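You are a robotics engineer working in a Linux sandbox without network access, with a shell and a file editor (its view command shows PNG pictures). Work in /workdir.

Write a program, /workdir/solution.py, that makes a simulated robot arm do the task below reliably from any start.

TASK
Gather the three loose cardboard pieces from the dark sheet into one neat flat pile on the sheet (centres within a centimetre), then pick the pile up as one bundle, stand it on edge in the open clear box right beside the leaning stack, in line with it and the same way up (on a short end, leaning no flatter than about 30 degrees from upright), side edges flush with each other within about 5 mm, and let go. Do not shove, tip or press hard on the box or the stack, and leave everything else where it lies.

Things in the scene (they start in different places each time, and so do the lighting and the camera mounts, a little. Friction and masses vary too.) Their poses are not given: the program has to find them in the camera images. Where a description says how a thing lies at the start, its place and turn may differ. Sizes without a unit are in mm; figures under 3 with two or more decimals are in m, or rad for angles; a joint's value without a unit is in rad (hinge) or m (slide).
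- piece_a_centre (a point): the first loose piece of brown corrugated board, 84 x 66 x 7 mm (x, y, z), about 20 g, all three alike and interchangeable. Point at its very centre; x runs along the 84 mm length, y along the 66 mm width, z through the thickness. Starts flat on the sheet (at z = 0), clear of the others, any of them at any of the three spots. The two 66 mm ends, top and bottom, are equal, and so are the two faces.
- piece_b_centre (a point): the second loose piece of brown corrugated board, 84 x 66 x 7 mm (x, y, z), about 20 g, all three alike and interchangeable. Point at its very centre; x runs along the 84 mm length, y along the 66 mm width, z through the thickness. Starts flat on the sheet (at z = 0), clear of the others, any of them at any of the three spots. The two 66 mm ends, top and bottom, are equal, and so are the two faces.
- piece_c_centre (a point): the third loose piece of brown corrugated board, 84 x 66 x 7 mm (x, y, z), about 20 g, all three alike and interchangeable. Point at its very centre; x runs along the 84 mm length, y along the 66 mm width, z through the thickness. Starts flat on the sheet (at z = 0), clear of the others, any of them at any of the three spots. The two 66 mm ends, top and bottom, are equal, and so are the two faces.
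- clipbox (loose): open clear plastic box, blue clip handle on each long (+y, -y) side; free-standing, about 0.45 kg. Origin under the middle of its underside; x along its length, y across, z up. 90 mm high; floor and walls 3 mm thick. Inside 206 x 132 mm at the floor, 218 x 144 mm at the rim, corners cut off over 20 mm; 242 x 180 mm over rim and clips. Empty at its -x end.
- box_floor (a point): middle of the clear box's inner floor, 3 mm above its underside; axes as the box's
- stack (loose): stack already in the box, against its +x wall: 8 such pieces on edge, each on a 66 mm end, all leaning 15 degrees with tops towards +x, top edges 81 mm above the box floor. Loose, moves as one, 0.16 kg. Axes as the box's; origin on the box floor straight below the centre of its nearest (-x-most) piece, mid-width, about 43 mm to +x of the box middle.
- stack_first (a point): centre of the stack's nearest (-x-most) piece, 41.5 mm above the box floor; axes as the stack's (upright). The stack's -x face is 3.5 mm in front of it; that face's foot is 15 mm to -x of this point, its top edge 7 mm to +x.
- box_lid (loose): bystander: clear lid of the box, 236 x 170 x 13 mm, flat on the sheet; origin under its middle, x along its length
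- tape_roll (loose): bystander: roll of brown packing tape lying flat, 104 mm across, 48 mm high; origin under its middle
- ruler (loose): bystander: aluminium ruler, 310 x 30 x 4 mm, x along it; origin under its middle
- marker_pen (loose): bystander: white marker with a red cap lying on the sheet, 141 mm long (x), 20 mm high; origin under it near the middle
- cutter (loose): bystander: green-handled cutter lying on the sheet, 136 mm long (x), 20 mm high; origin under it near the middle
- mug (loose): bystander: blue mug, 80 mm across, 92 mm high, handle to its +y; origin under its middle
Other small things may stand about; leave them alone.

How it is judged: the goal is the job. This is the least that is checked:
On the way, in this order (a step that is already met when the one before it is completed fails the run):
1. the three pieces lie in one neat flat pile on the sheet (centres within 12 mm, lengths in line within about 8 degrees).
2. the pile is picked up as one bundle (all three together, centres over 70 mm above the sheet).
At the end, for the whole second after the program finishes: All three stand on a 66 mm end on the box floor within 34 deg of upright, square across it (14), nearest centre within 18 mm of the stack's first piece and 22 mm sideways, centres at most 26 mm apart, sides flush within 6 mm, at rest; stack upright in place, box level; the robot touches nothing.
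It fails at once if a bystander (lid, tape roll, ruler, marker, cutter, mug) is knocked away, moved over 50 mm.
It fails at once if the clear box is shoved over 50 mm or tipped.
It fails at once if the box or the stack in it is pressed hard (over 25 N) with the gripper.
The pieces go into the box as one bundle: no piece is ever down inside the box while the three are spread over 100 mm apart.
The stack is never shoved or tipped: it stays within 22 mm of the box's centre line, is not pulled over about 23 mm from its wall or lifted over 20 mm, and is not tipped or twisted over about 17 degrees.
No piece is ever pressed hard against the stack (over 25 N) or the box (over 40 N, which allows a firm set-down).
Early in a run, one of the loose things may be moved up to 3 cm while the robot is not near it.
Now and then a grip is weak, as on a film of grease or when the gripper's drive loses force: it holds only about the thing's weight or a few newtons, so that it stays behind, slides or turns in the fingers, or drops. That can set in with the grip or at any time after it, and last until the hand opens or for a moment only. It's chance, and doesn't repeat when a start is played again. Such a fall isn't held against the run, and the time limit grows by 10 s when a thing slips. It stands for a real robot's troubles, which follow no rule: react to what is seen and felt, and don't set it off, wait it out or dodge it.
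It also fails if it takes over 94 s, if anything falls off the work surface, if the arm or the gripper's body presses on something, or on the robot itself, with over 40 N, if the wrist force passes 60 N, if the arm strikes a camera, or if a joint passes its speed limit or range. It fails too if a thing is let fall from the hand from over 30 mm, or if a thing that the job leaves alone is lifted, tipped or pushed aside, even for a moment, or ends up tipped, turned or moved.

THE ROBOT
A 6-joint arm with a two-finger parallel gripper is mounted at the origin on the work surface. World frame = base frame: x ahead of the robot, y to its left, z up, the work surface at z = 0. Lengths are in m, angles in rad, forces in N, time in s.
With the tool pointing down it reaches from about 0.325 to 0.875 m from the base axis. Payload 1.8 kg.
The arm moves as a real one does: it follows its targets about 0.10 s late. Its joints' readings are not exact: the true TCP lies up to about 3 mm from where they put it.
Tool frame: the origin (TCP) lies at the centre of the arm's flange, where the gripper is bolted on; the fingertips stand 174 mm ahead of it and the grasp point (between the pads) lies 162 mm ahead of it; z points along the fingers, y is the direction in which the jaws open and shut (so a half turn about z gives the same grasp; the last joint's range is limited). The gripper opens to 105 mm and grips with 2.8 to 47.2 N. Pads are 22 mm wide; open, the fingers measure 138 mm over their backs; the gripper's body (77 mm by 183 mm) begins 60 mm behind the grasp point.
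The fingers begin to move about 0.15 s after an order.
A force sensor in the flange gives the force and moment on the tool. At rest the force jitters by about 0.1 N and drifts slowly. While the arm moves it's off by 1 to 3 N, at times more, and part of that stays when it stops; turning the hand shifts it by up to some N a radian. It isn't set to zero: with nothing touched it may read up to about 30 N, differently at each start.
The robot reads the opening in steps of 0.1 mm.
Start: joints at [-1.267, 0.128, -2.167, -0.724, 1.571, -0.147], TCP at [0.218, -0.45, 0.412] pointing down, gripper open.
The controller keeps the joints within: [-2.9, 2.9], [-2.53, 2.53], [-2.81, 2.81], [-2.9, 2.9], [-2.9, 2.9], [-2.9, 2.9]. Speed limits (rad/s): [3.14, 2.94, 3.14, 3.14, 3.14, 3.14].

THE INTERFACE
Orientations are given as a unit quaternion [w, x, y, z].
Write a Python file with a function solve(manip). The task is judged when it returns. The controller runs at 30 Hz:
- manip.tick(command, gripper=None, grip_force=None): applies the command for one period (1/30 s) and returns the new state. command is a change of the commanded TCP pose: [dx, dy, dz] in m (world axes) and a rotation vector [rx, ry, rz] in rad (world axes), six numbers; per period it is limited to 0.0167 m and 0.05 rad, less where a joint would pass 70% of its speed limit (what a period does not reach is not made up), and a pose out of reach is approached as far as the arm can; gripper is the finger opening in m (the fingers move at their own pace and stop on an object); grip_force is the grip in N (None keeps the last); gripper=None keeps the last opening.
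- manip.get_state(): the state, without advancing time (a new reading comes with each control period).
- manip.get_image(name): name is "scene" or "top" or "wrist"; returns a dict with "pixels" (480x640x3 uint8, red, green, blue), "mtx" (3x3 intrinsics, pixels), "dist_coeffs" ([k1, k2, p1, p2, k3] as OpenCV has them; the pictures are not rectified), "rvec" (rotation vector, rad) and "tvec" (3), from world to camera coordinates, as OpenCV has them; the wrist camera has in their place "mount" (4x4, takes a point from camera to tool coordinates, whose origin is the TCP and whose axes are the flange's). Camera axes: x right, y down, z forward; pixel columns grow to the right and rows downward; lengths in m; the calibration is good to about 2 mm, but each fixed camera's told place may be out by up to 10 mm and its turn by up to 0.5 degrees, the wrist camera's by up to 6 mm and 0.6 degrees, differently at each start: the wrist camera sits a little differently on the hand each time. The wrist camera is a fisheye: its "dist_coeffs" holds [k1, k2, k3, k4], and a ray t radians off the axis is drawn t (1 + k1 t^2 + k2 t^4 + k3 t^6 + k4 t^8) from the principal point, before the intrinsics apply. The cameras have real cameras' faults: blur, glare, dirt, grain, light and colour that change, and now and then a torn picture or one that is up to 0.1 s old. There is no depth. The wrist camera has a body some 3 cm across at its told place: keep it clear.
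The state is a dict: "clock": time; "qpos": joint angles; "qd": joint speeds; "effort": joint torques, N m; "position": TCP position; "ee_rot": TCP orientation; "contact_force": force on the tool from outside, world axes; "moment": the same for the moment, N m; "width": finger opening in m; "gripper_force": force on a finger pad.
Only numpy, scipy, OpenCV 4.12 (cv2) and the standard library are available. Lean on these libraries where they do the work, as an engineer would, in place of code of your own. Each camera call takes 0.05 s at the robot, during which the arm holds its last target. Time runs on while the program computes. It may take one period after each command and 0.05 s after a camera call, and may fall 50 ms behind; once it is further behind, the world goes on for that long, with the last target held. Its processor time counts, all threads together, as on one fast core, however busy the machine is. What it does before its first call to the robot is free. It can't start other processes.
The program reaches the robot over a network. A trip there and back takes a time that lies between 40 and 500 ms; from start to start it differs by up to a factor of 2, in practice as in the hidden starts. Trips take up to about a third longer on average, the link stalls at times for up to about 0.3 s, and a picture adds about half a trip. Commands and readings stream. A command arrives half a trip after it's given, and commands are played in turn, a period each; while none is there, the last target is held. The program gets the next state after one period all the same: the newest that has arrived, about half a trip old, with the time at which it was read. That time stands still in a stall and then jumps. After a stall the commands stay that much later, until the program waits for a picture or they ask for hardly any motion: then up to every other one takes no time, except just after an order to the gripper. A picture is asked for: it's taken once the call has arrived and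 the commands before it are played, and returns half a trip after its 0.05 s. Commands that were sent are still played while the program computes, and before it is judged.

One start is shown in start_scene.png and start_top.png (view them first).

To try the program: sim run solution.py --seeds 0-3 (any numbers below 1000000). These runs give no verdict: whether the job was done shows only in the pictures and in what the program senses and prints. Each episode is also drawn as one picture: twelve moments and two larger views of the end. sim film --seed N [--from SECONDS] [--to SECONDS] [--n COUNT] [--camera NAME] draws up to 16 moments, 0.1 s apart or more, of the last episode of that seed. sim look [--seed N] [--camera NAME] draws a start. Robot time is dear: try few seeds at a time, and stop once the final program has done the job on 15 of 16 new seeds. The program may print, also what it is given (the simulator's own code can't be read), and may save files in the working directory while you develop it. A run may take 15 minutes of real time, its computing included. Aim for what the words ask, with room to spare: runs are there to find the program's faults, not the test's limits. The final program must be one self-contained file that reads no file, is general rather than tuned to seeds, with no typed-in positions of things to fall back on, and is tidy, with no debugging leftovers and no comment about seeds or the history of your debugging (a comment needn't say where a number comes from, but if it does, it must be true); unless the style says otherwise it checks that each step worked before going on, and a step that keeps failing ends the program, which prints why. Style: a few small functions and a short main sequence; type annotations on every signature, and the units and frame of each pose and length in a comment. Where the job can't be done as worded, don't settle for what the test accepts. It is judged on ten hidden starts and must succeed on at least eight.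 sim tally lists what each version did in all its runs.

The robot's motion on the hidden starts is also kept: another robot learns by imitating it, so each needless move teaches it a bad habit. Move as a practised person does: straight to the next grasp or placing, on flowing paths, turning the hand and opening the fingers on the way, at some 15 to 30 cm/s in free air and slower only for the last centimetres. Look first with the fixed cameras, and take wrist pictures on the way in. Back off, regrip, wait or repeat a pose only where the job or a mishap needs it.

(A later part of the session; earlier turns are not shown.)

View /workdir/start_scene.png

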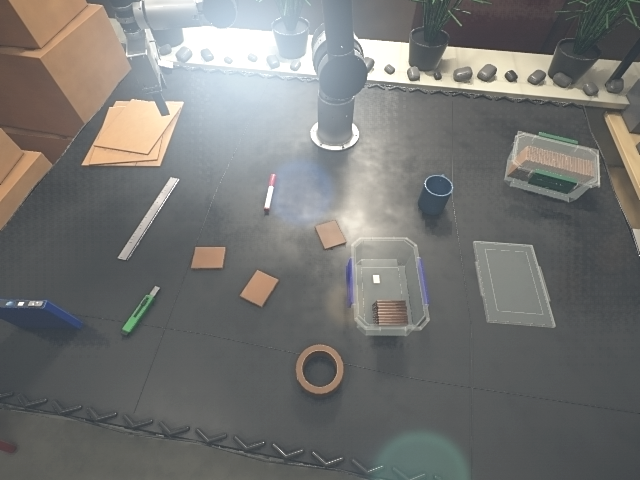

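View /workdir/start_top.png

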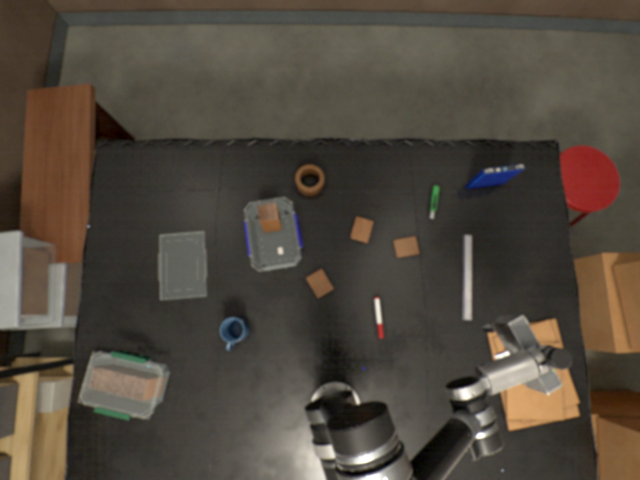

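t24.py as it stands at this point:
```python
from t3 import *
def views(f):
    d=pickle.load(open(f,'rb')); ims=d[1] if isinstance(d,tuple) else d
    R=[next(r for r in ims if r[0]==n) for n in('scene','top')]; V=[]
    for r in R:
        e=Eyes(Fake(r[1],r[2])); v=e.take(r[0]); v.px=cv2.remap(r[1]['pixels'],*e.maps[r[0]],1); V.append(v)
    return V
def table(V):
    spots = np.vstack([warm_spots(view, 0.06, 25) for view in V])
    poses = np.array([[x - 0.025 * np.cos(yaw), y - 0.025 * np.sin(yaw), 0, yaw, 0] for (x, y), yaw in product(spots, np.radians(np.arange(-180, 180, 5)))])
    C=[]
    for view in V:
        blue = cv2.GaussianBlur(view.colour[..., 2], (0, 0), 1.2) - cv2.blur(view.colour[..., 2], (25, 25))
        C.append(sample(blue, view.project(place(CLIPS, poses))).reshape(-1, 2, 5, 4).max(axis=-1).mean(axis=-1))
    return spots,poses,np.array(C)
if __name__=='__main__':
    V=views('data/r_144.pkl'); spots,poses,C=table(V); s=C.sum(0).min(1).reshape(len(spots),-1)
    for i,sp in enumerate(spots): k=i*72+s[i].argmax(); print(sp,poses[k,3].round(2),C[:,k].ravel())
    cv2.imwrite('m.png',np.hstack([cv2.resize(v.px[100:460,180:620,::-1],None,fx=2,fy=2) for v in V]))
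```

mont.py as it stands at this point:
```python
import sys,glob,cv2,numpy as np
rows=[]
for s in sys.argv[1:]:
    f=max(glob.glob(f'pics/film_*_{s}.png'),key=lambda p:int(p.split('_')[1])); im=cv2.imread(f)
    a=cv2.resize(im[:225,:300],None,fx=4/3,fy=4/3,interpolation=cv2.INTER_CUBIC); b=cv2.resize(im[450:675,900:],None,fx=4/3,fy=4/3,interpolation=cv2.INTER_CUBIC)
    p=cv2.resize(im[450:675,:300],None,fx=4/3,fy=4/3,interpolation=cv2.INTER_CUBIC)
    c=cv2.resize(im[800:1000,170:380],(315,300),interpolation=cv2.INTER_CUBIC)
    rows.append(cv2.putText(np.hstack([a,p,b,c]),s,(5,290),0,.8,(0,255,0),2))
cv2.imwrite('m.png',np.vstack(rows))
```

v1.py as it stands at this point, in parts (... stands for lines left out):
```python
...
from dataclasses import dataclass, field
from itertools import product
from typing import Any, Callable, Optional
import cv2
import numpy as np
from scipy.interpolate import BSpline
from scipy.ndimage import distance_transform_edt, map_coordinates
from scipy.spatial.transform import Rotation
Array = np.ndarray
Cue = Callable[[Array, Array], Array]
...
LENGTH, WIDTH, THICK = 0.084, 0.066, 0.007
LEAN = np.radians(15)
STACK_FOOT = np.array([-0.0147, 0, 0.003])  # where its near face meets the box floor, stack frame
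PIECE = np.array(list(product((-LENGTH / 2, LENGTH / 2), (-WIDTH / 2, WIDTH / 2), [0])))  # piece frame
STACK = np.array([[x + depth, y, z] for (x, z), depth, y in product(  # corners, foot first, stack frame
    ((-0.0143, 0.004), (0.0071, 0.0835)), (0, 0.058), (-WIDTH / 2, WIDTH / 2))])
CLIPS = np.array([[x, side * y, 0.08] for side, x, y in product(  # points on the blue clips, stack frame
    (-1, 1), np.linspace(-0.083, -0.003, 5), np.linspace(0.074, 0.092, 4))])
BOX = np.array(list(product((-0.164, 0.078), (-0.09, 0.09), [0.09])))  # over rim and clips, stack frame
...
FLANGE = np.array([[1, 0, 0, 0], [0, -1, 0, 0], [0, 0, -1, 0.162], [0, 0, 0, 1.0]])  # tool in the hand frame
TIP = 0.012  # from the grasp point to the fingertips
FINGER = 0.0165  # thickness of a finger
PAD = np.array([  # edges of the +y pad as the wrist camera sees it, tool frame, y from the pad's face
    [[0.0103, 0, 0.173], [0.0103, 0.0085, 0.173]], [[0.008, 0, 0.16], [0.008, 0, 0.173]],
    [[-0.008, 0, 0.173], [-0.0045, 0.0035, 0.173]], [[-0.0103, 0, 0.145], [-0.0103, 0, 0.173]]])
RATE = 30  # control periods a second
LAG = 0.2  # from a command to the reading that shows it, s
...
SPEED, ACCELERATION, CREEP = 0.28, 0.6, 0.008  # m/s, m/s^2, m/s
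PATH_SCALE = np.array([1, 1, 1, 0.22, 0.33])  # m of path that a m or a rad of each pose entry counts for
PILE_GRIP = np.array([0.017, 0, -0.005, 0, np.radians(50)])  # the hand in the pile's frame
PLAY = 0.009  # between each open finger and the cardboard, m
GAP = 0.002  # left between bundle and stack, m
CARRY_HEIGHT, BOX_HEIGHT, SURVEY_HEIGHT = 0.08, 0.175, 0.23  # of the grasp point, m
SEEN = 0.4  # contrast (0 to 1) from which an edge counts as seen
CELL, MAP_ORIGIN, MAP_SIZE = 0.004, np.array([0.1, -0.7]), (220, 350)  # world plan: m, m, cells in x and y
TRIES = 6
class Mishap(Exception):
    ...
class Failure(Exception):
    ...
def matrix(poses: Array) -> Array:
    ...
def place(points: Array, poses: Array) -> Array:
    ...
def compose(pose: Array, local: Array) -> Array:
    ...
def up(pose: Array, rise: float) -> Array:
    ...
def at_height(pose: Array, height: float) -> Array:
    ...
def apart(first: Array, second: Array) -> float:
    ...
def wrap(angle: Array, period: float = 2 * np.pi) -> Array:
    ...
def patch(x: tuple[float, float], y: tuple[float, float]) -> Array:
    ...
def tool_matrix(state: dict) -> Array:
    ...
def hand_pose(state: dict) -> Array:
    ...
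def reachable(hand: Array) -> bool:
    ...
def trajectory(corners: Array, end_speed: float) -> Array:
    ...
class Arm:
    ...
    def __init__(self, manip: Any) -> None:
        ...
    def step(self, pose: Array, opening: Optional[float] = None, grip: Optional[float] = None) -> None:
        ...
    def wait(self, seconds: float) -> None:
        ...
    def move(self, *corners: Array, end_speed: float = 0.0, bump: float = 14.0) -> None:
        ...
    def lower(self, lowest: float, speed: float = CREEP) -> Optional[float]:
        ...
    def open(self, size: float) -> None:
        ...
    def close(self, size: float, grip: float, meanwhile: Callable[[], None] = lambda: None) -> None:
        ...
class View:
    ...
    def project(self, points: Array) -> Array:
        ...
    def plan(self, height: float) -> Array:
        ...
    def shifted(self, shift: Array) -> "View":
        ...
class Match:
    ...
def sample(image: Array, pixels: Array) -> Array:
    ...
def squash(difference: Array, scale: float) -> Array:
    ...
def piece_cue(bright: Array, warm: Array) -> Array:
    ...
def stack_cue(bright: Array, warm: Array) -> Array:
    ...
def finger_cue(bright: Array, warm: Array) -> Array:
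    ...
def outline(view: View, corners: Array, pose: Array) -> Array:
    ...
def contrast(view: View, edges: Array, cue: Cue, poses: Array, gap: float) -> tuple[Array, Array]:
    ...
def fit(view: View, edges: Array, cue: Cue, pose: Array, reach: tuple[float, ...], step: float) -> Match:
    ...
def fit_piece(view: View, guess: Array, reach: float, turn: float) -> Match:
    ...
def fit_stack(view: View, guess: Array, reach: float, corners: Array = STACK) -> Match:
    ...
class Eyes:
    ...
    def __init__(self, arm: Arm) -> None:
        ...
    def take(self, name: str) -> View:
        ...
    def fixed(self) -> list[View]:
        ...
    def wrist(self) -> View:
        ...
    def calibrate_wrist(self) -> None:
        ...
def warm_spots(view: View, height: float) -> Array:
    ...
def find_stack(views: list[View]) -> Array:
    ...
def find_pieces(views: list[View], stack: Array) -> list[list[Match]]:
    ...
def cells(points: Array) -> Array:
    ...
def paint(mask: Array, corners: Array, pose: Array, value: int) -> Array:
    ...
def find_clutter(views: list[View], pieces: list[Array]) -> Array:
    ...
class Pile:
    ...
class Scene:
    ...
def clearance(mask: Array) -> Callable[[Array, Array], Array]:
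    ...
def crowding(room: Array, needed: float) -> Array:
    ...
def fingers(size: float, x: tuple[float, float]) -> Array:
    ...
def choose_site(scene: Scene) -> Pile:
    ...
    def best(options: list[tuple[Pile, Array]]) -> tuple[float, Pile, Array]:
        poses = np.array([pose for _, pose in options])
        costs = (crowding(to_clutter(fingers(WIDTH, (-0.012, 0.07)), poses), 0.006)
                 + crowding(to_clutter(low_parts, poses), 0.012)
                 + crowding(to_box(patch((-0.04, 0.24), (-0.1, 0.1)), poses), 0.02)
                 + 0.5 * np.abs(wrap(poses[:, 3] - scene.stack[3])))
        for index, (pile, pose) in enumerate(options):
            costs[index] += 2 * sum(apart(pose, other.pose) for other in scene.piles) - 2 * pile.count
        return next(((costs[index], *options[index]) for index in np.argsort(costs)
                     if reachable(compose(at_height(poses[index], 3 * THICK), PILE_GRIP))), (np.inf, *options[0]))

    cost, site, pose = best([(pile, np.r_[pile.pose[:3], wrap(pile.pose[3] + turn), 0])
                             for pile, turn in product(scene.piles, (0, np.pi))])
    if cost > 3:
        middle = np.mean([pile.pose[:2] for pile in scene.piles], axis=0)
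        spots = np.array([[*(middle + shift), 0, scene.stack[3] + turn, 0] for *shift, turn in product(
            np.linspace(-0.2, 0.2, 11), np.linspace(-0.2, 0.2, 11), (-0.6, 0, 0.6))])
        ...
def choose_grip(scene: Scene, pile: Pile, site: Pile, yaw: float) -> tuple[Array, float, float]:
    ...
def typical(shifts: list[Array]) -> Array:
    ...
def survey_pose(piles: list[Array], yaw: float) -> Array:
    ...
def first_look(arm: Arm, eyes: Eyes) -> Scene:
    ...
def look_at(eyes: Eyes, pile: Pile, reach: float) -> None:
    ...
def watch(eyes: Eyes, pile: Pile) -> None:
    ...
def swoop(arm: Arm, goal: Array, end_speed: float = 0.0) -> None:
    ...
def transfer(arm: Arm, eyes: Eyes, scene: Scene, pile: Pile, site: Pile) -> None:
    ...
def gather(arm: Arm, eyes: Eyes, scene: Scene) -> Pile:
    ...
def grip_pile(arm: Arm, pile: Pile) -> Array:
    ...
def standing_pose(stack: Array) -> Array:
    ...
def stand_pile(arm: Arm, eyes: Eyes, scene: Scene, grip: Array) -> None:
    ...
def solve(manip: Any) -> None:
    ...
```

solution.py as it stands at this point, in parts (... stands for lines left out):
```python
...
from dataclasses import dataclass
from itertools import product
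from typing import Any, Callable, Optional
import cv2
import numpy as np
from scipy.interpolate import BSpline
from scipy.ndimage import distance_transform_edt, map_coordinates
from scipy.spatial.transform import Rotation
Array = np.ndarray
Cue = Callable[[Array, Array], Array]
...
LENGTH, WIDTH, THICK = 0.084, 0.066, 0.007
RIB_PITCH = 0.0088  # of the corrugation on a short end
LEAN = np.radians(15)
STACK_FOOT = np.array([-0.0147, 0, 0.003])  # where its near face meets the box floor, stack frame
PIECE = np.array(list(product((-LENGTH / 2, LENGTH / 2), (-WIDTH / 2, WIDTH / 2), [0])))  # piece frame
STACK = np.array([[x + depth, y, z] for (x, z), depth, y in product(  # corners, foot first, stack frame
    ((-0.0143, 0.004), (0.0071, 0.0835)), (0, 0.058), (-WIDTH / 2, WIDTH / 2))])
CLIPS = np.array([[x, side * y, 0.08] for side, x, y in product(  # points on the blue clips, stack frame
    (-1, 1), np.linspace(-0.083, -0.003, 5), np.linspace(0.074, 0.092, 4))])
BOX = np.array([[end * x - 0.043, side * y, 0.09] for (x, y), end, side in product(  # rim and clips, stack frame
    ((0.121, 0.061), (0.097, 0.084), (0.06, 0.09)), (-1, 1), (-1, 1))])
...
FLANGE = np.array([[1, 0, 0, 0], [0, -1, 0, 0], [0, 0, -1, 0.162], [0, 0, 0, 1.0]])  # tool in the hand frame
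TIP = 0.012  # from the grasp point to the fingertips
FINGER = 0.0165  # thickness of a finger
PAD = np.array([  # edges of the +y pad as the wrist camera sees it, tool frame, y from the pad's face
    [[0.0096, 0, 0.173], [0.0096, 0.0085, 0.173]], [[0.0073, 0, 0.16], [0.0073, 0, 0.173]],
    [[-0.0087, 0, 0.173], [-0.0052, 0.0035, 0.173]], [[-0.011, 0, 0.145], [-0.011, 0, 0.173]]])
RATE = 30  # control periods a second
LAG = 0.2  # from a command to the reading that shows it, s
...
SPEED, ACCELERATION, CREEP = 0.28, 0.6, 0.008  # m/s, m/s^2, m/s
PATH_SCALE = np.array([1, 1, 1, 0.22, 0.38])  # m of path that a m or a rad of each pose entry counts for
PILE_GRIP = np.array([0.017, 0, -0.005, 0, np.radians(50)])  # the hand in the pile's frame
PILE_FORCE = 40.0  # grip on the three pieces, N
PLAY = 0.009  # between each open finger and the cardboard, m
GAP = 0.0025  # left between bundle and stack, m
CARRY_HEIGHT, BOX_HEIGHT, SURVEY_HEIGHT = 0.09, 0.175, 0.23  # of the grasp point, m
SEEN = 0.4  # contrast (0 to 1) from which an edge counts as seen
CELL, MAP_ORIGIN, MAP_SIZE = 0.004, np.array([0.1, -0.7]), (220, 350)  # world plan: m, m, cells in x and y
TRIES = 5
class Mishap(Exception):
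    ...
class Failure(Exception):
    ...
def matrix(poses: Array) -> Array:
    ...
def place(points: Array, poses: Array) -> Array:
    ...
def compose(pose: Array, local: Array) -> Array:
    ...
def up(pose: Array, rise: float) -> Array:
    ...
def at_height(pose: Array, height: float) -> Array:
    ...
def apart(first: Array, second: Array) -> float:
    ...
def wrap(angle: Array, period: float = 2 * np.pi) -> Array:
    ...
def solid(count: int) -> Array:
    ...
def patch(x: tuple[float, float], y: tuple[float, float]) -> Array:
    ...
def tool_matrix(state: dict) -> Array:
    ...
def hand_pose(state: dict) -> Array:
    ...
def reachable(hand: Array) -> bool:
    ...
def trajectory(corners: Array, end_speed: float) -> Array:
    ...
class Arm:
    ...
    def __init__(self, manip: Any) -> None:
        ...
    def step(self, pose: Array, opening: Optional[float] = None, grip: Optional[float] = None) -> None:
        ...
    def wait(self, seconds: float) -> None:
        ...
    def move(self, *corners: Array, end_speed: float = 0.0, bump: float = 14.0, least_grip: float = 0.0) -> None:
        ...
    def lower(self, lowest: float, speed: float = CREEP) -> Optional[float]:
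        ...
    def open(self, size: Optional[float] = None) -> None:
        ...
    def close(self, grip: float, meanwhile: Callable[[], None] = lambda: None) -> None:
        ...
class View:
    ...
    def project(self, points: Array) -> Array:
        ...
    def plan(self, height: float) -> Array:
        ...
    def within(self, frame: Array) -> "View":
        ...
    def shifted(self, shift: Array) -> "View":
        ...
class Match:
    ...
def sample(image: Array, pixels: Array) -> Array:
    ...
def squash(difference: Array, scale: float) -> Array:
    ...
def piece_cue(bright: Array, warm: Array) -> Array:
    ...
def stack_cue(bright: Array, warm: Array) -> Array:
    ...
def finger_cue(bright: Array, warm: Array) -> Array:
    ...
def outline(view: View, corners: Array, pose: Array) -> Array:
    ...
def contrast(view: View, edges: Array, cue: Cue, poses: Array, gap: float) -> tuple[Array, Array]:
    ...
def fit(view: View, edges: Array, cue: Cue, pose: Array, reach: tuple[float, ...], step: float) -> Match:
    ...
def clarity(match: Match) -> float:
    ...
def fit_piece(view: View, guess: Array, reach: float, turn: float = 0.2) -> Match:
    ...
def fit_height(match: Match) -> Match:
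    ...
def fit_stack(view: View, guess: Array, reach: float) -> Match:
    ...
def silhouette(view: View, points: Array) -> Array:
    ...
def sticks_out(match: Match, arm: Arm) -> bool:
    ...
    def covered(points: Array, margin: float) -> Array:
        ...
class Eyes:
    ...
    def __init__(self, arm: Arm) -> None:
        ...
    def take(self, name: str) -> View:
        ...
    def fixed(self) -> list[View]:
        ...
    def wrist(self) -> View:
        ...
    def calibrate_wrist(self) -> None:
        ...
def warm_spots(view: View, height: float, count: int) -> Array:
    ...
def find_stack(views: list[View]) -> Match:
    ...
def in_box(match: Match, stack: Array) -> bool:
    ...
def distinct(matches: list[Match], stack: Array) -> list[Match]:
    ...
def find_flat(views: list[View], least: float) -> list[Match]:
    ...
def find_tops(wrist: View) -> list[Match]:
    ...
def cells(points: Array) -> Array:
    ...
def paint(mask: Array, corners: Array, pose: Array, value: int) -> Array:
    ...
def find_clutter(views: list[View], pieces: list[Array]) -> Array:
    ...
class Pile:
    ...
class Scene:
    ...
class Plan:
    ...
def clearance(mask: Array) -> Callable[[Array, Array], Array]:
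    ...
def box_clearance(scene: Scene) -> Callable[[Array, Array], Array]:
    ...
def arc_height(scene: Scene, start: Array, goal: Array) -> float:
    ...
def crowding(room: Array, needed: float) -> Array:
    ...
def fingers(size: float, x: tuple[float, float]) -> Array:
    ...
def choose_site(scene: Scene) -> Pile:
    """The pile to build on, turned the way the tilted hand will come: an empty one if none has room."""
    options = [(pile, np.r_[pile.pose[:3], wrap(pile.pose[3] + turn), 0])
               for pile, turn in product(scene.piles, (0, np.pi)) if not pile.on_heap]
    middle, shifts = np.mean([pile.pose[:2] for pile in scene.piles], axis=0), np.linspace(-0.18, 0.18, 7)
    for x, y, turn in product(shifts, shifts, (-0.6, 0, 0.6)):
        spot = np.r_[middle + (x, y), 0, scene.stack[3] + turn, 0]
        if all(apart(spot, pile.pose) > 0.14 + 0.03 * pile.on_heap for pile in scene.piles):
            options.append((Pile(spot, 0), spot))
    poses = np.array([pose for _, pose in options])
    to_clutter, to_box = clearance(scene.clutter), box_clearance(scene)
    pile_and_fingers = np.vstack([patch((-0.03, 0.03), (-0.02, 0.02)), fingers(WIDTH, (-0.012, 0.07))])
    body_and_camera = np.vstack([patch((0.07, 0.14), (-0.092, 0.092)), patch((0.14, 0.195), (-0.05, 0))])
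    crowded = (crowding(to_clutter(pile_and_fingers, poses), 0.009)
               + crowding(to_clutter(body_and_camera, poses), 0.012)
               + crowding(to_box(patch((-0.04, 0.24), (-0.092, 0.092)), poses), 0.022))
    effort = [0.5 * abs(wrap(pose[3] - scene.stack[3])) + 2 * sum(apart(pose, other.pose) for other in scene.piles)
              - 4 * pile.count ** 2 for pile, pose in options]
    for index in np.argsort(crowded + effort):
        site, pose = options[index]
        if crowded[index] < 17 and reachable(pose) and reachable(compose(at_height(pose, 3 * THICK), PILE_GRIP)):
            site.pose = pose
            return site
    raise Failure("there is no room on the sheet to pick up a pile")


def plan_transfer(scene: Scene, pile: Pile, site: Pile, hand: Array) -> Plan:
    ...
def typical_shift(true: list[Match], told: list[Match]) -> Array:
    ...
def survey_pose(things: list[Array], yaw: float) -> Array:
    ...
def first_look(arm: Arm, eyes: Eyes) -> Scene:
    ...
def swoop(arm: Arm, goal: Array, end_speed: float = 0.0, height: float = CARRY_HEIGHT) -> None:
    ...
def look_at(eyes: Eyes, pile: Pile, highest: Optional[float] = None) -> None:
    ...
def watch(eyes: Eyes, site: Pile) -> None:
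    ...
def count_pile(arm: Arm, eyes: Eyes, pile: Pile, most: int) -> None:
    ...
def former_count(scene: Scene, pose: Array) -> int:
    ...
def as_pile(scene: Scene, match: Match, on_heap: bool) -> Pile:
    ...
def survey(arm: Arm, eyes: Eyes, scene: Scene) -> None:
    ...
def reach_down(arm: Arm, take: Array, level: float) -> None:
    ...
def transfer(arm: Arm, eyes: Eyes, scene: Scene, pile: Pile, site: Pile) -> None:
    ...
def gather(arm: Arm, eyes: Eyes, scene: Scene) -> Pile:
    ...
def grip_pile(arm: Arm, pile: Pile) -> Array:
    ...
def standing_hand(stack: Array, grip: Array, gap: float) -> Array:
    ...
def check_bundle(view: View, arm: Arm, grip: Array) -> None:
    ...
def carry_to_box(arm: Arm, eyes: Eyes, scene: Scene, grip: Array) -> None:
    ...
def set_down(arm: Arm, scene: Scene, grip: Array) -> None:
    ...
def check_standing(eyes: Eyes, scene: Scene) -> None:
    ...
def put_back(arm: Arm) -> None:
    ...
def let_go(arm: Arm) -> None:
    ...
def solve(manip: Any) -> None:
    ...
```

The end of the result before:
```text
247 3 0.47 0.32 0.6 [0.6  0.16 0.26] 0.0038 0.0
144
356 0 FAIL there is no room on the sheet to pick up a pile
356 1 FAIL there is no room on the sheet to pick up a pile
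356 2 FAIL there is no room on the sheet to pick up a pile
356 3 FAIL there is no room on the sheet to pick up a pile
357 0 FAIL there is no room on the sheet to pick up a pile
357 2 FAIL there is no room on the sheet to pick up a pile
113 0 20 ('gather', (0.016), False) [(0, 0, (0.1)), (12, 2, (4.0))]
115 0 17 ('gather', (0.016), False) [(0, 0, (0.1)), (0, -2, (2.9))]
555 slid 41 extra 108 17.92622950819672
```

```bash
cd /workdir && python - <<'E'
from t24 import *
sc=pickle.load(open('data/scenes.pkl','rb')); rows=[]
for k in('356','357','247'):
    st,P,cl=sc[k]; V=views(f'data/s_{k}.pkl'); img=cv2.cvtColor(paint(cl.copy(),BOX,st,1)*255,8)
    for p in P: img[paint(0*cl,PIECE,p,1)>0]=(0,120,255)
    img=cv2.resize(img.transpose(1,0,2)[::-1,::-1],(640,420),interpolation=0)
    rows.append(np.hstack([img]+[v.px[80:500,80:720,::-1] for v in V])); print(k,st,P)
cv2.imwrite('m.png',np.vstack(rows))
E
```

View /workdir/m.png

```text
356 [0.55 0.14 0.   0.14 0.  ] [array([ 0.45, -0.04,  0.01,  0.17,  0.  ]), array([ 0.63, -0.17,  0.01,  1.12,  0.  ]), array([ 0.46, -0.29,  0.01, -1.44,  0.  ])]
357 [0.51 0.29 0.   0.46 0.  ] [array([ 0.51, -0.2 ,  0.01,  0.58,  0.  ]), array([ 0.39, -0.34,  0.01, -1.29,  0.  ]), array([ 0.44, -0.06,  0.01, -0.64,  0.  ])]
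247 [0.6  0.16 0.   0.26 0.  ] [array([ 0.62, -0.24,  0.01,  0.45,  0.  ]), array([ 0.48, -0.29,  0.01, -0.37,  0.  ]), array([ 0.51, -0.07,  0.01, -0.02,  0.  ])]
```

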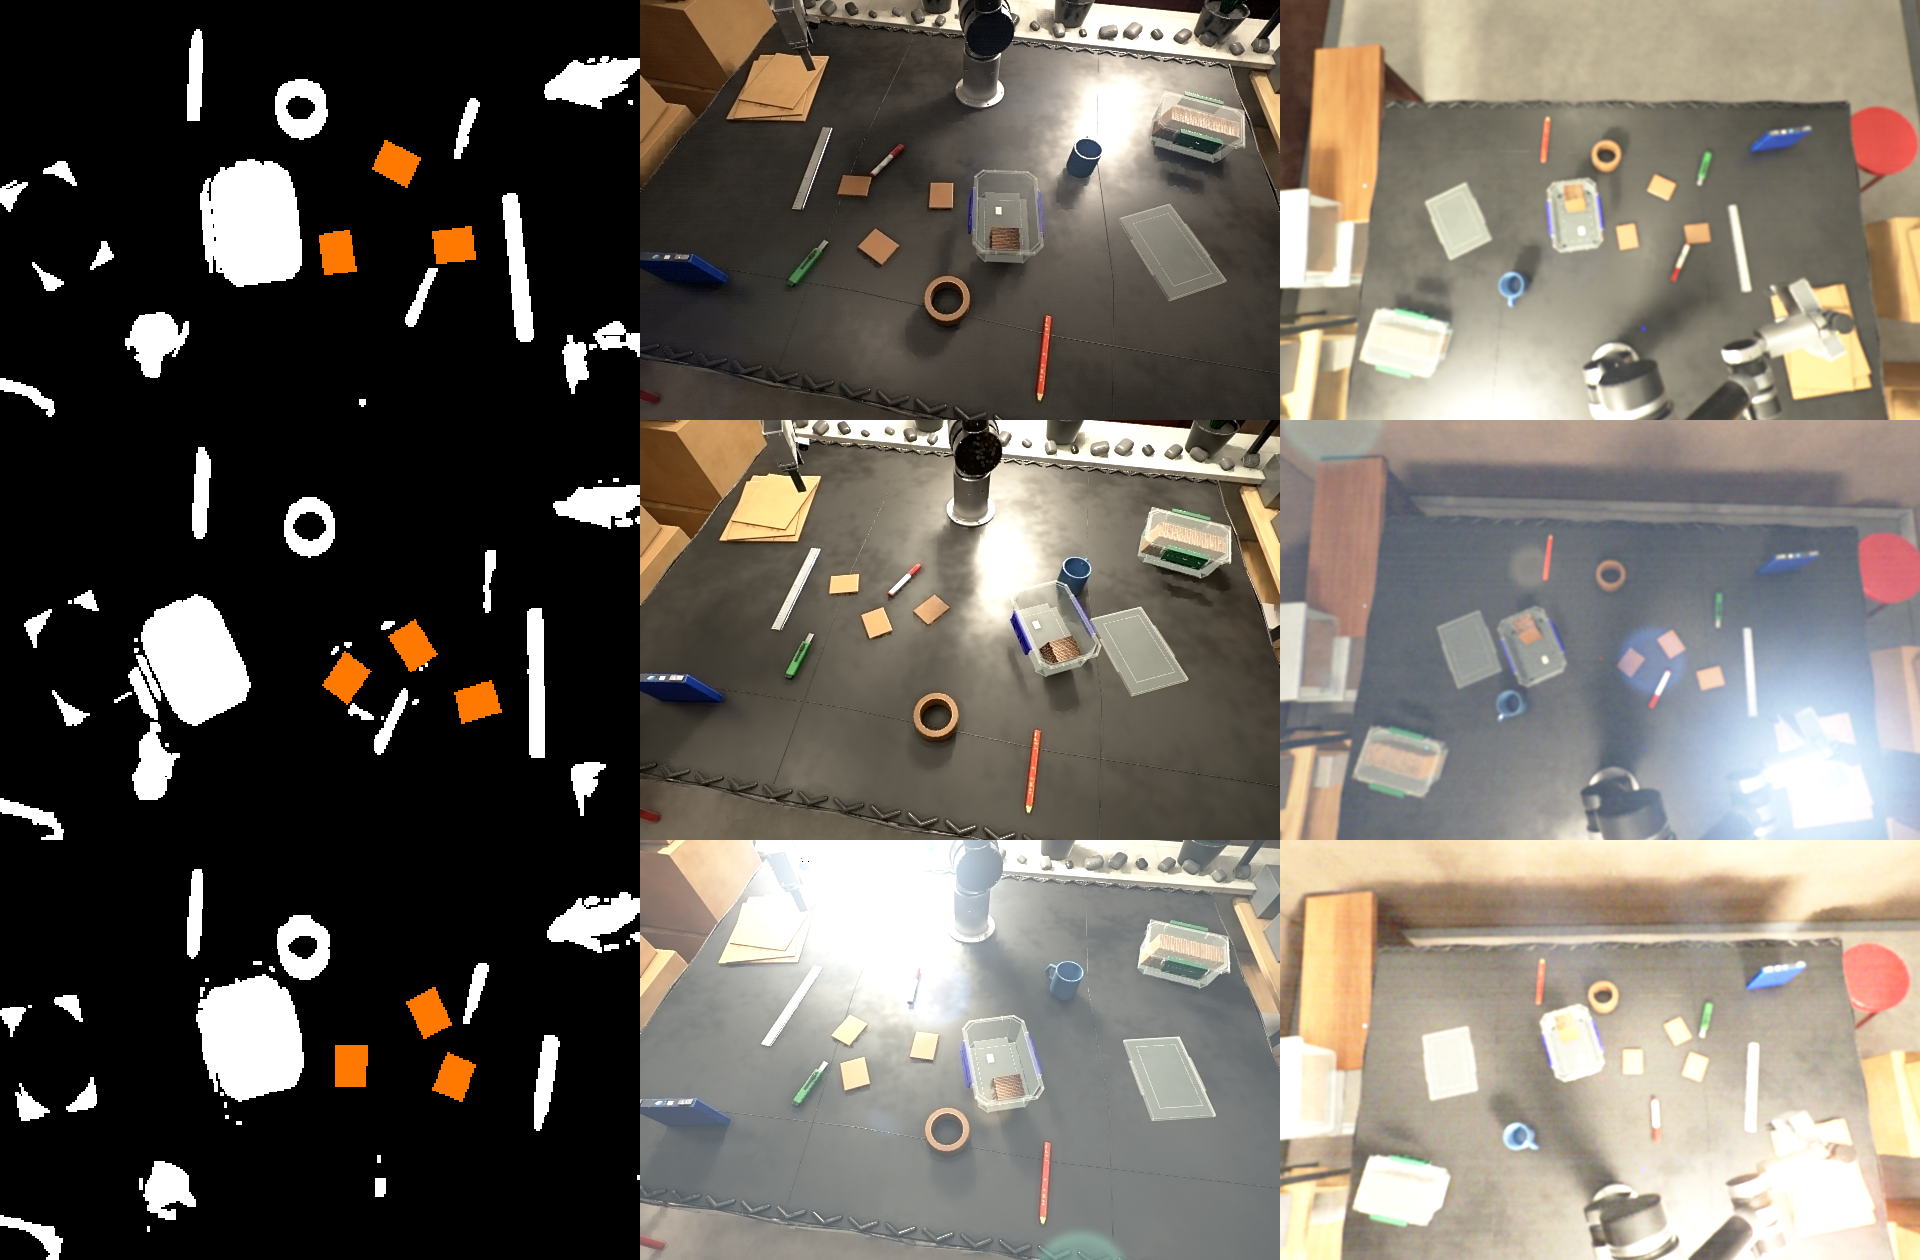

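```bash
cd /workdir && python - <<'E'
s=open('solution.py').read()
def rep(a,b):
    global s
    assert s.count(a)==1,a
    s=s.replace(a,b)
rep("np.linspace(-0.18, 0.18, 7)","np.linspace(-0.2, 0.2, 11)")
rep('''    for x, y, turn in product(shifts, shifts, (-0.6, 0, 0.6)):
        spot = np.r_[middle + (x, y), 0, scene.stack[3] + turn, 0]
        if all(apart(spot, pile.pose) > 0.14 + 0.03 * pile.on_heap for pile in scene.piles):
            options.append((Pile(spot, 0), spot))
''','''    for spot in middle + list(product(shifts, shifts)):
        if all(apart(spot, pile.pose) > 0.13 + 0.03 * pile.on_heap for pile in scene.piles):
            empty = [np.r_[spot, 0, scene.stack[3] + turn, 0] for turn in (-1.8, -1.2, -0.6, 0, 0.6)]
            options += [(Pile(pose, 0), pose) for pose in empty]
''')
open('solution.py','w').write(s)
E
python t16.py | sed 's/np.float64//g'; python - <<'E'
from solution import *
import pickle,time
cv2.setNumThreads(1); T=[];W=[]
for k,(st,P,cl) in pickle.load(open('data/scenes.pkl','rb')).items():
    sc=Scene(st,[Pile(p) for p in P],paint(cl,BOX,st,1)); t=time.process_time(); s=choose_site(sc); T.append(time.process_time()-t)
    if not s.count: W.append((round(float(np.hypot(*s.pose[:2])),2),k,s.pose[[0,1,3]].round(2).tolist()))
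print(np.mean(T),max(T),len(W),sorted(W)[:4],sorted(W)[-2:])
E
```

```text
113 0 20 ('gather', (0.016), False) [(0, 0, (0.1)), (12, 2, (4.0))]
115 0 17 ('gather', (0.016), False) [(0, 0, (0.1)), (0, -2, (2.9))]
555 slid 38 extra 122 18.027327327327328
0.024216113118055566 0.03484202999999986 32 [(0.4, '8', [0.4, 0.04, -0.38]), (0.42, '360', [0.42, -0.03, -0.28]), (0.46, '243', [0.34, -0.31, -0.3]), (0.48, '353', [0.35, -0.34, 0.55])] [(0.74, '221', [0.7, -0.23, 0.72]), (0.82, '223', [0.79, -0.25, 1.14])]
```

```bash
cd /workdir && md5sum solution.py && sim run solution.py --seeds 160-165 | grep -v 'drawn\|printed:' && python mont.py 160 161 162 163 164 165
```

View /workdir/m.png

```text
1a8b7a5e1fb3551f581570d8b46334db  solution.py
seed 160: ran (28.69 s, 0.47 s of it while the program computed)
  peaks (forces smoothed over 0.04 s; joint_speed as a share of its limit): {'wrist_N': 19.02, 'joint_speed': 0.5}
    Stopped: the three pieces are not seen standing against the stack.
seed 161: ran (32.27 s, 0.49 s of it while the program computed)
  peaks (forces smoothed over 0.04 s; joint_speed as a share of its limit): {'wrist_N': 12.01, 'joint_speed': 0.41}
    Done: the bundle stands against the stack.
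seed 162: ran (28.49 s, 0.5 s of it while the program computed)
  peaks (forces smoothed over 0.04 s; joint_speed as a share of its limit): {'wrist_N': 8.96, 'joint_speed': 0.34}
    Done: the bundle stands against the stack.
seed 163: ran (27.69 s, 0.53 s of it while the program computed)
  peaks (forces smoothed over 0.04 s; joint_speed as a share of its limit): {'wrist_N': 14.59, 'joint_speed': 0.37}
    Done: the bundle stands against the stack.
seed 164: ran (35.39 s, 1.05 s of it while the program computed)
  peaks (forces smoothed over 0.04 s; joint_speed as a share of its limit): {'wrist_N': 13.3, 'joint_speed': 0.4}
    Try 1: the grip has gone weak.
    While putting it back, the cardboard slipped out of the fingers.
    Done: the bundle stands against the stack.
seed 165: ran (26.67 s, 0.48 s of it while the program computed)
  peaks (forces smoothed over 0.04 s; joint_speed as a share of its limit): {'wrist_N': 11.96, 'joint_speed': 0.47}
    Done: the bundle stands against the stack.
6 run
```

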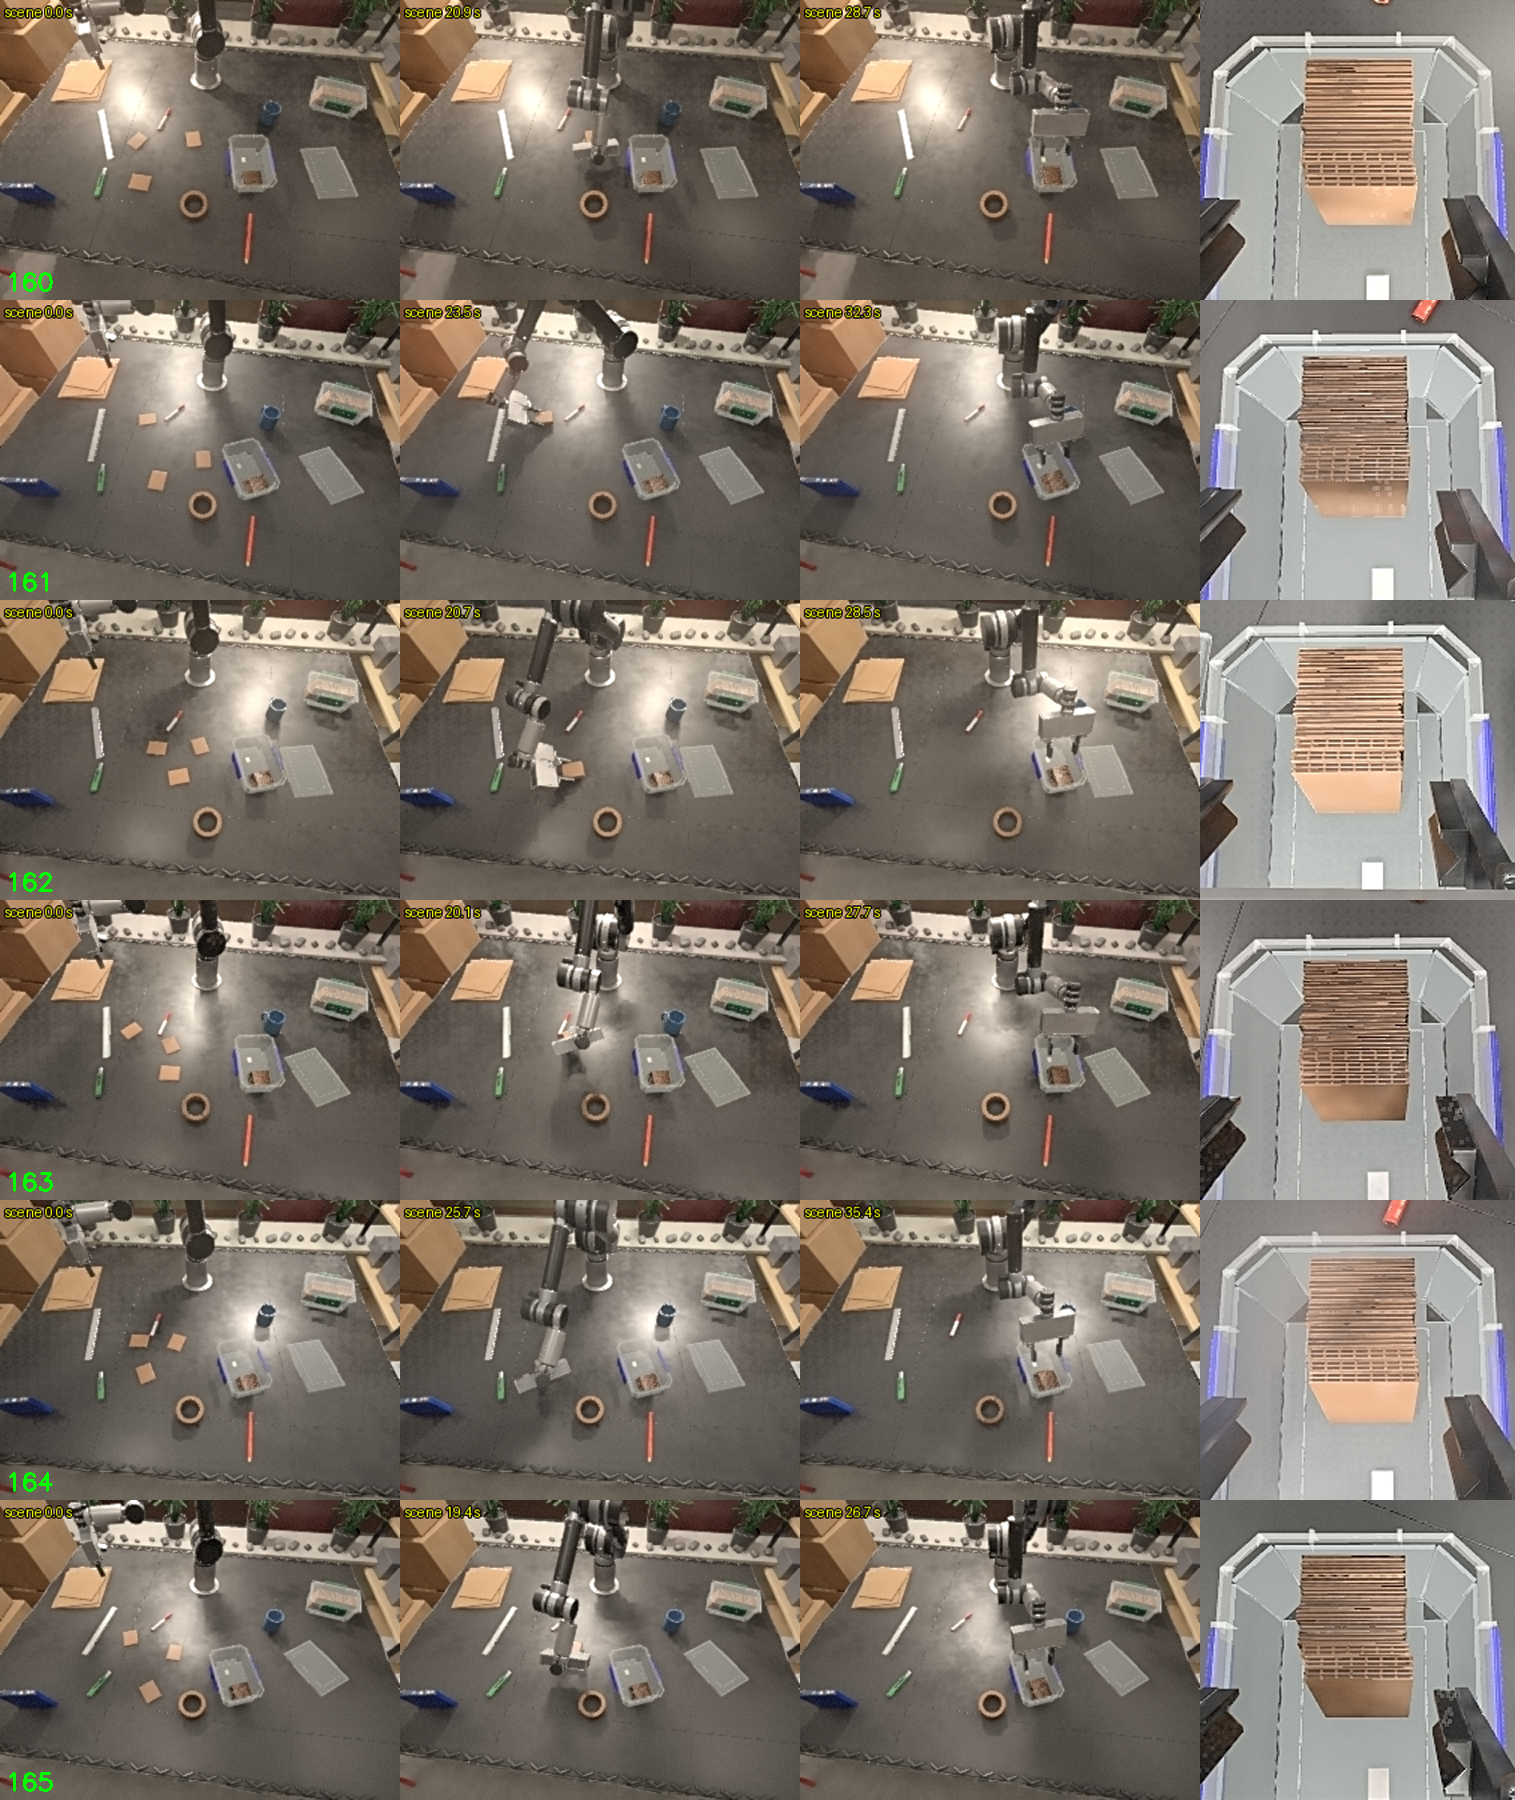

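```bash
cd /workdir && sim run solution.py --seeds 166-170 | grep -v 'drawn\|printed:' && python mont.py 166 167 168 169 170
```

View /workdir/m.png

```text
seed 166: ran (31.18 s, 0.51 s of it while the program computed)
  peaks (forces smoothed over 0.04 s; joint_speed as a share of its limit): {'wrist_N': 4.35, 'joint_speed': 0.42}
    Stopped: the three pieces are not seen standing against the stack.
seed 167: ran (26.06 s, 0.49 s of it while the program computed)
  peaks (forces smoothed over 0.04 s; joint_speed as a share of its limit): {'wrist_N': 15.55, 'joint_speed': 0.5}
    Done: the bundle stands against the stack.
seed 168: ran (27.83 s, 0.44 s of it while the program computed)
  peaks (forces smoothed over 0.04 s; joint_speed as a share of its limit): {'wrist_N': 13.53, 'joint_speed': 0.41}
    Done: the bundle stands against the stack.
seed 169: ran (36.05 s, 0.53 s of it while the program computed)
  peaks (forces smoothed over 0.04 s; joint_speed as a share of its limit): {'wrist_N': 10.94, 'joint_speed': 0.4}
    Done: the bundle stands against the stack.
seed 170: ran (28.01 s, 0.46 s of it while the program computed)
  peaks (forces smoothed over 0.04 s; joint_speed as a share of its limit): {'wrist_N': 12.95, 'joint_speed': 0.33}
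    Done: the bundle stands against the stack.
5 run
```

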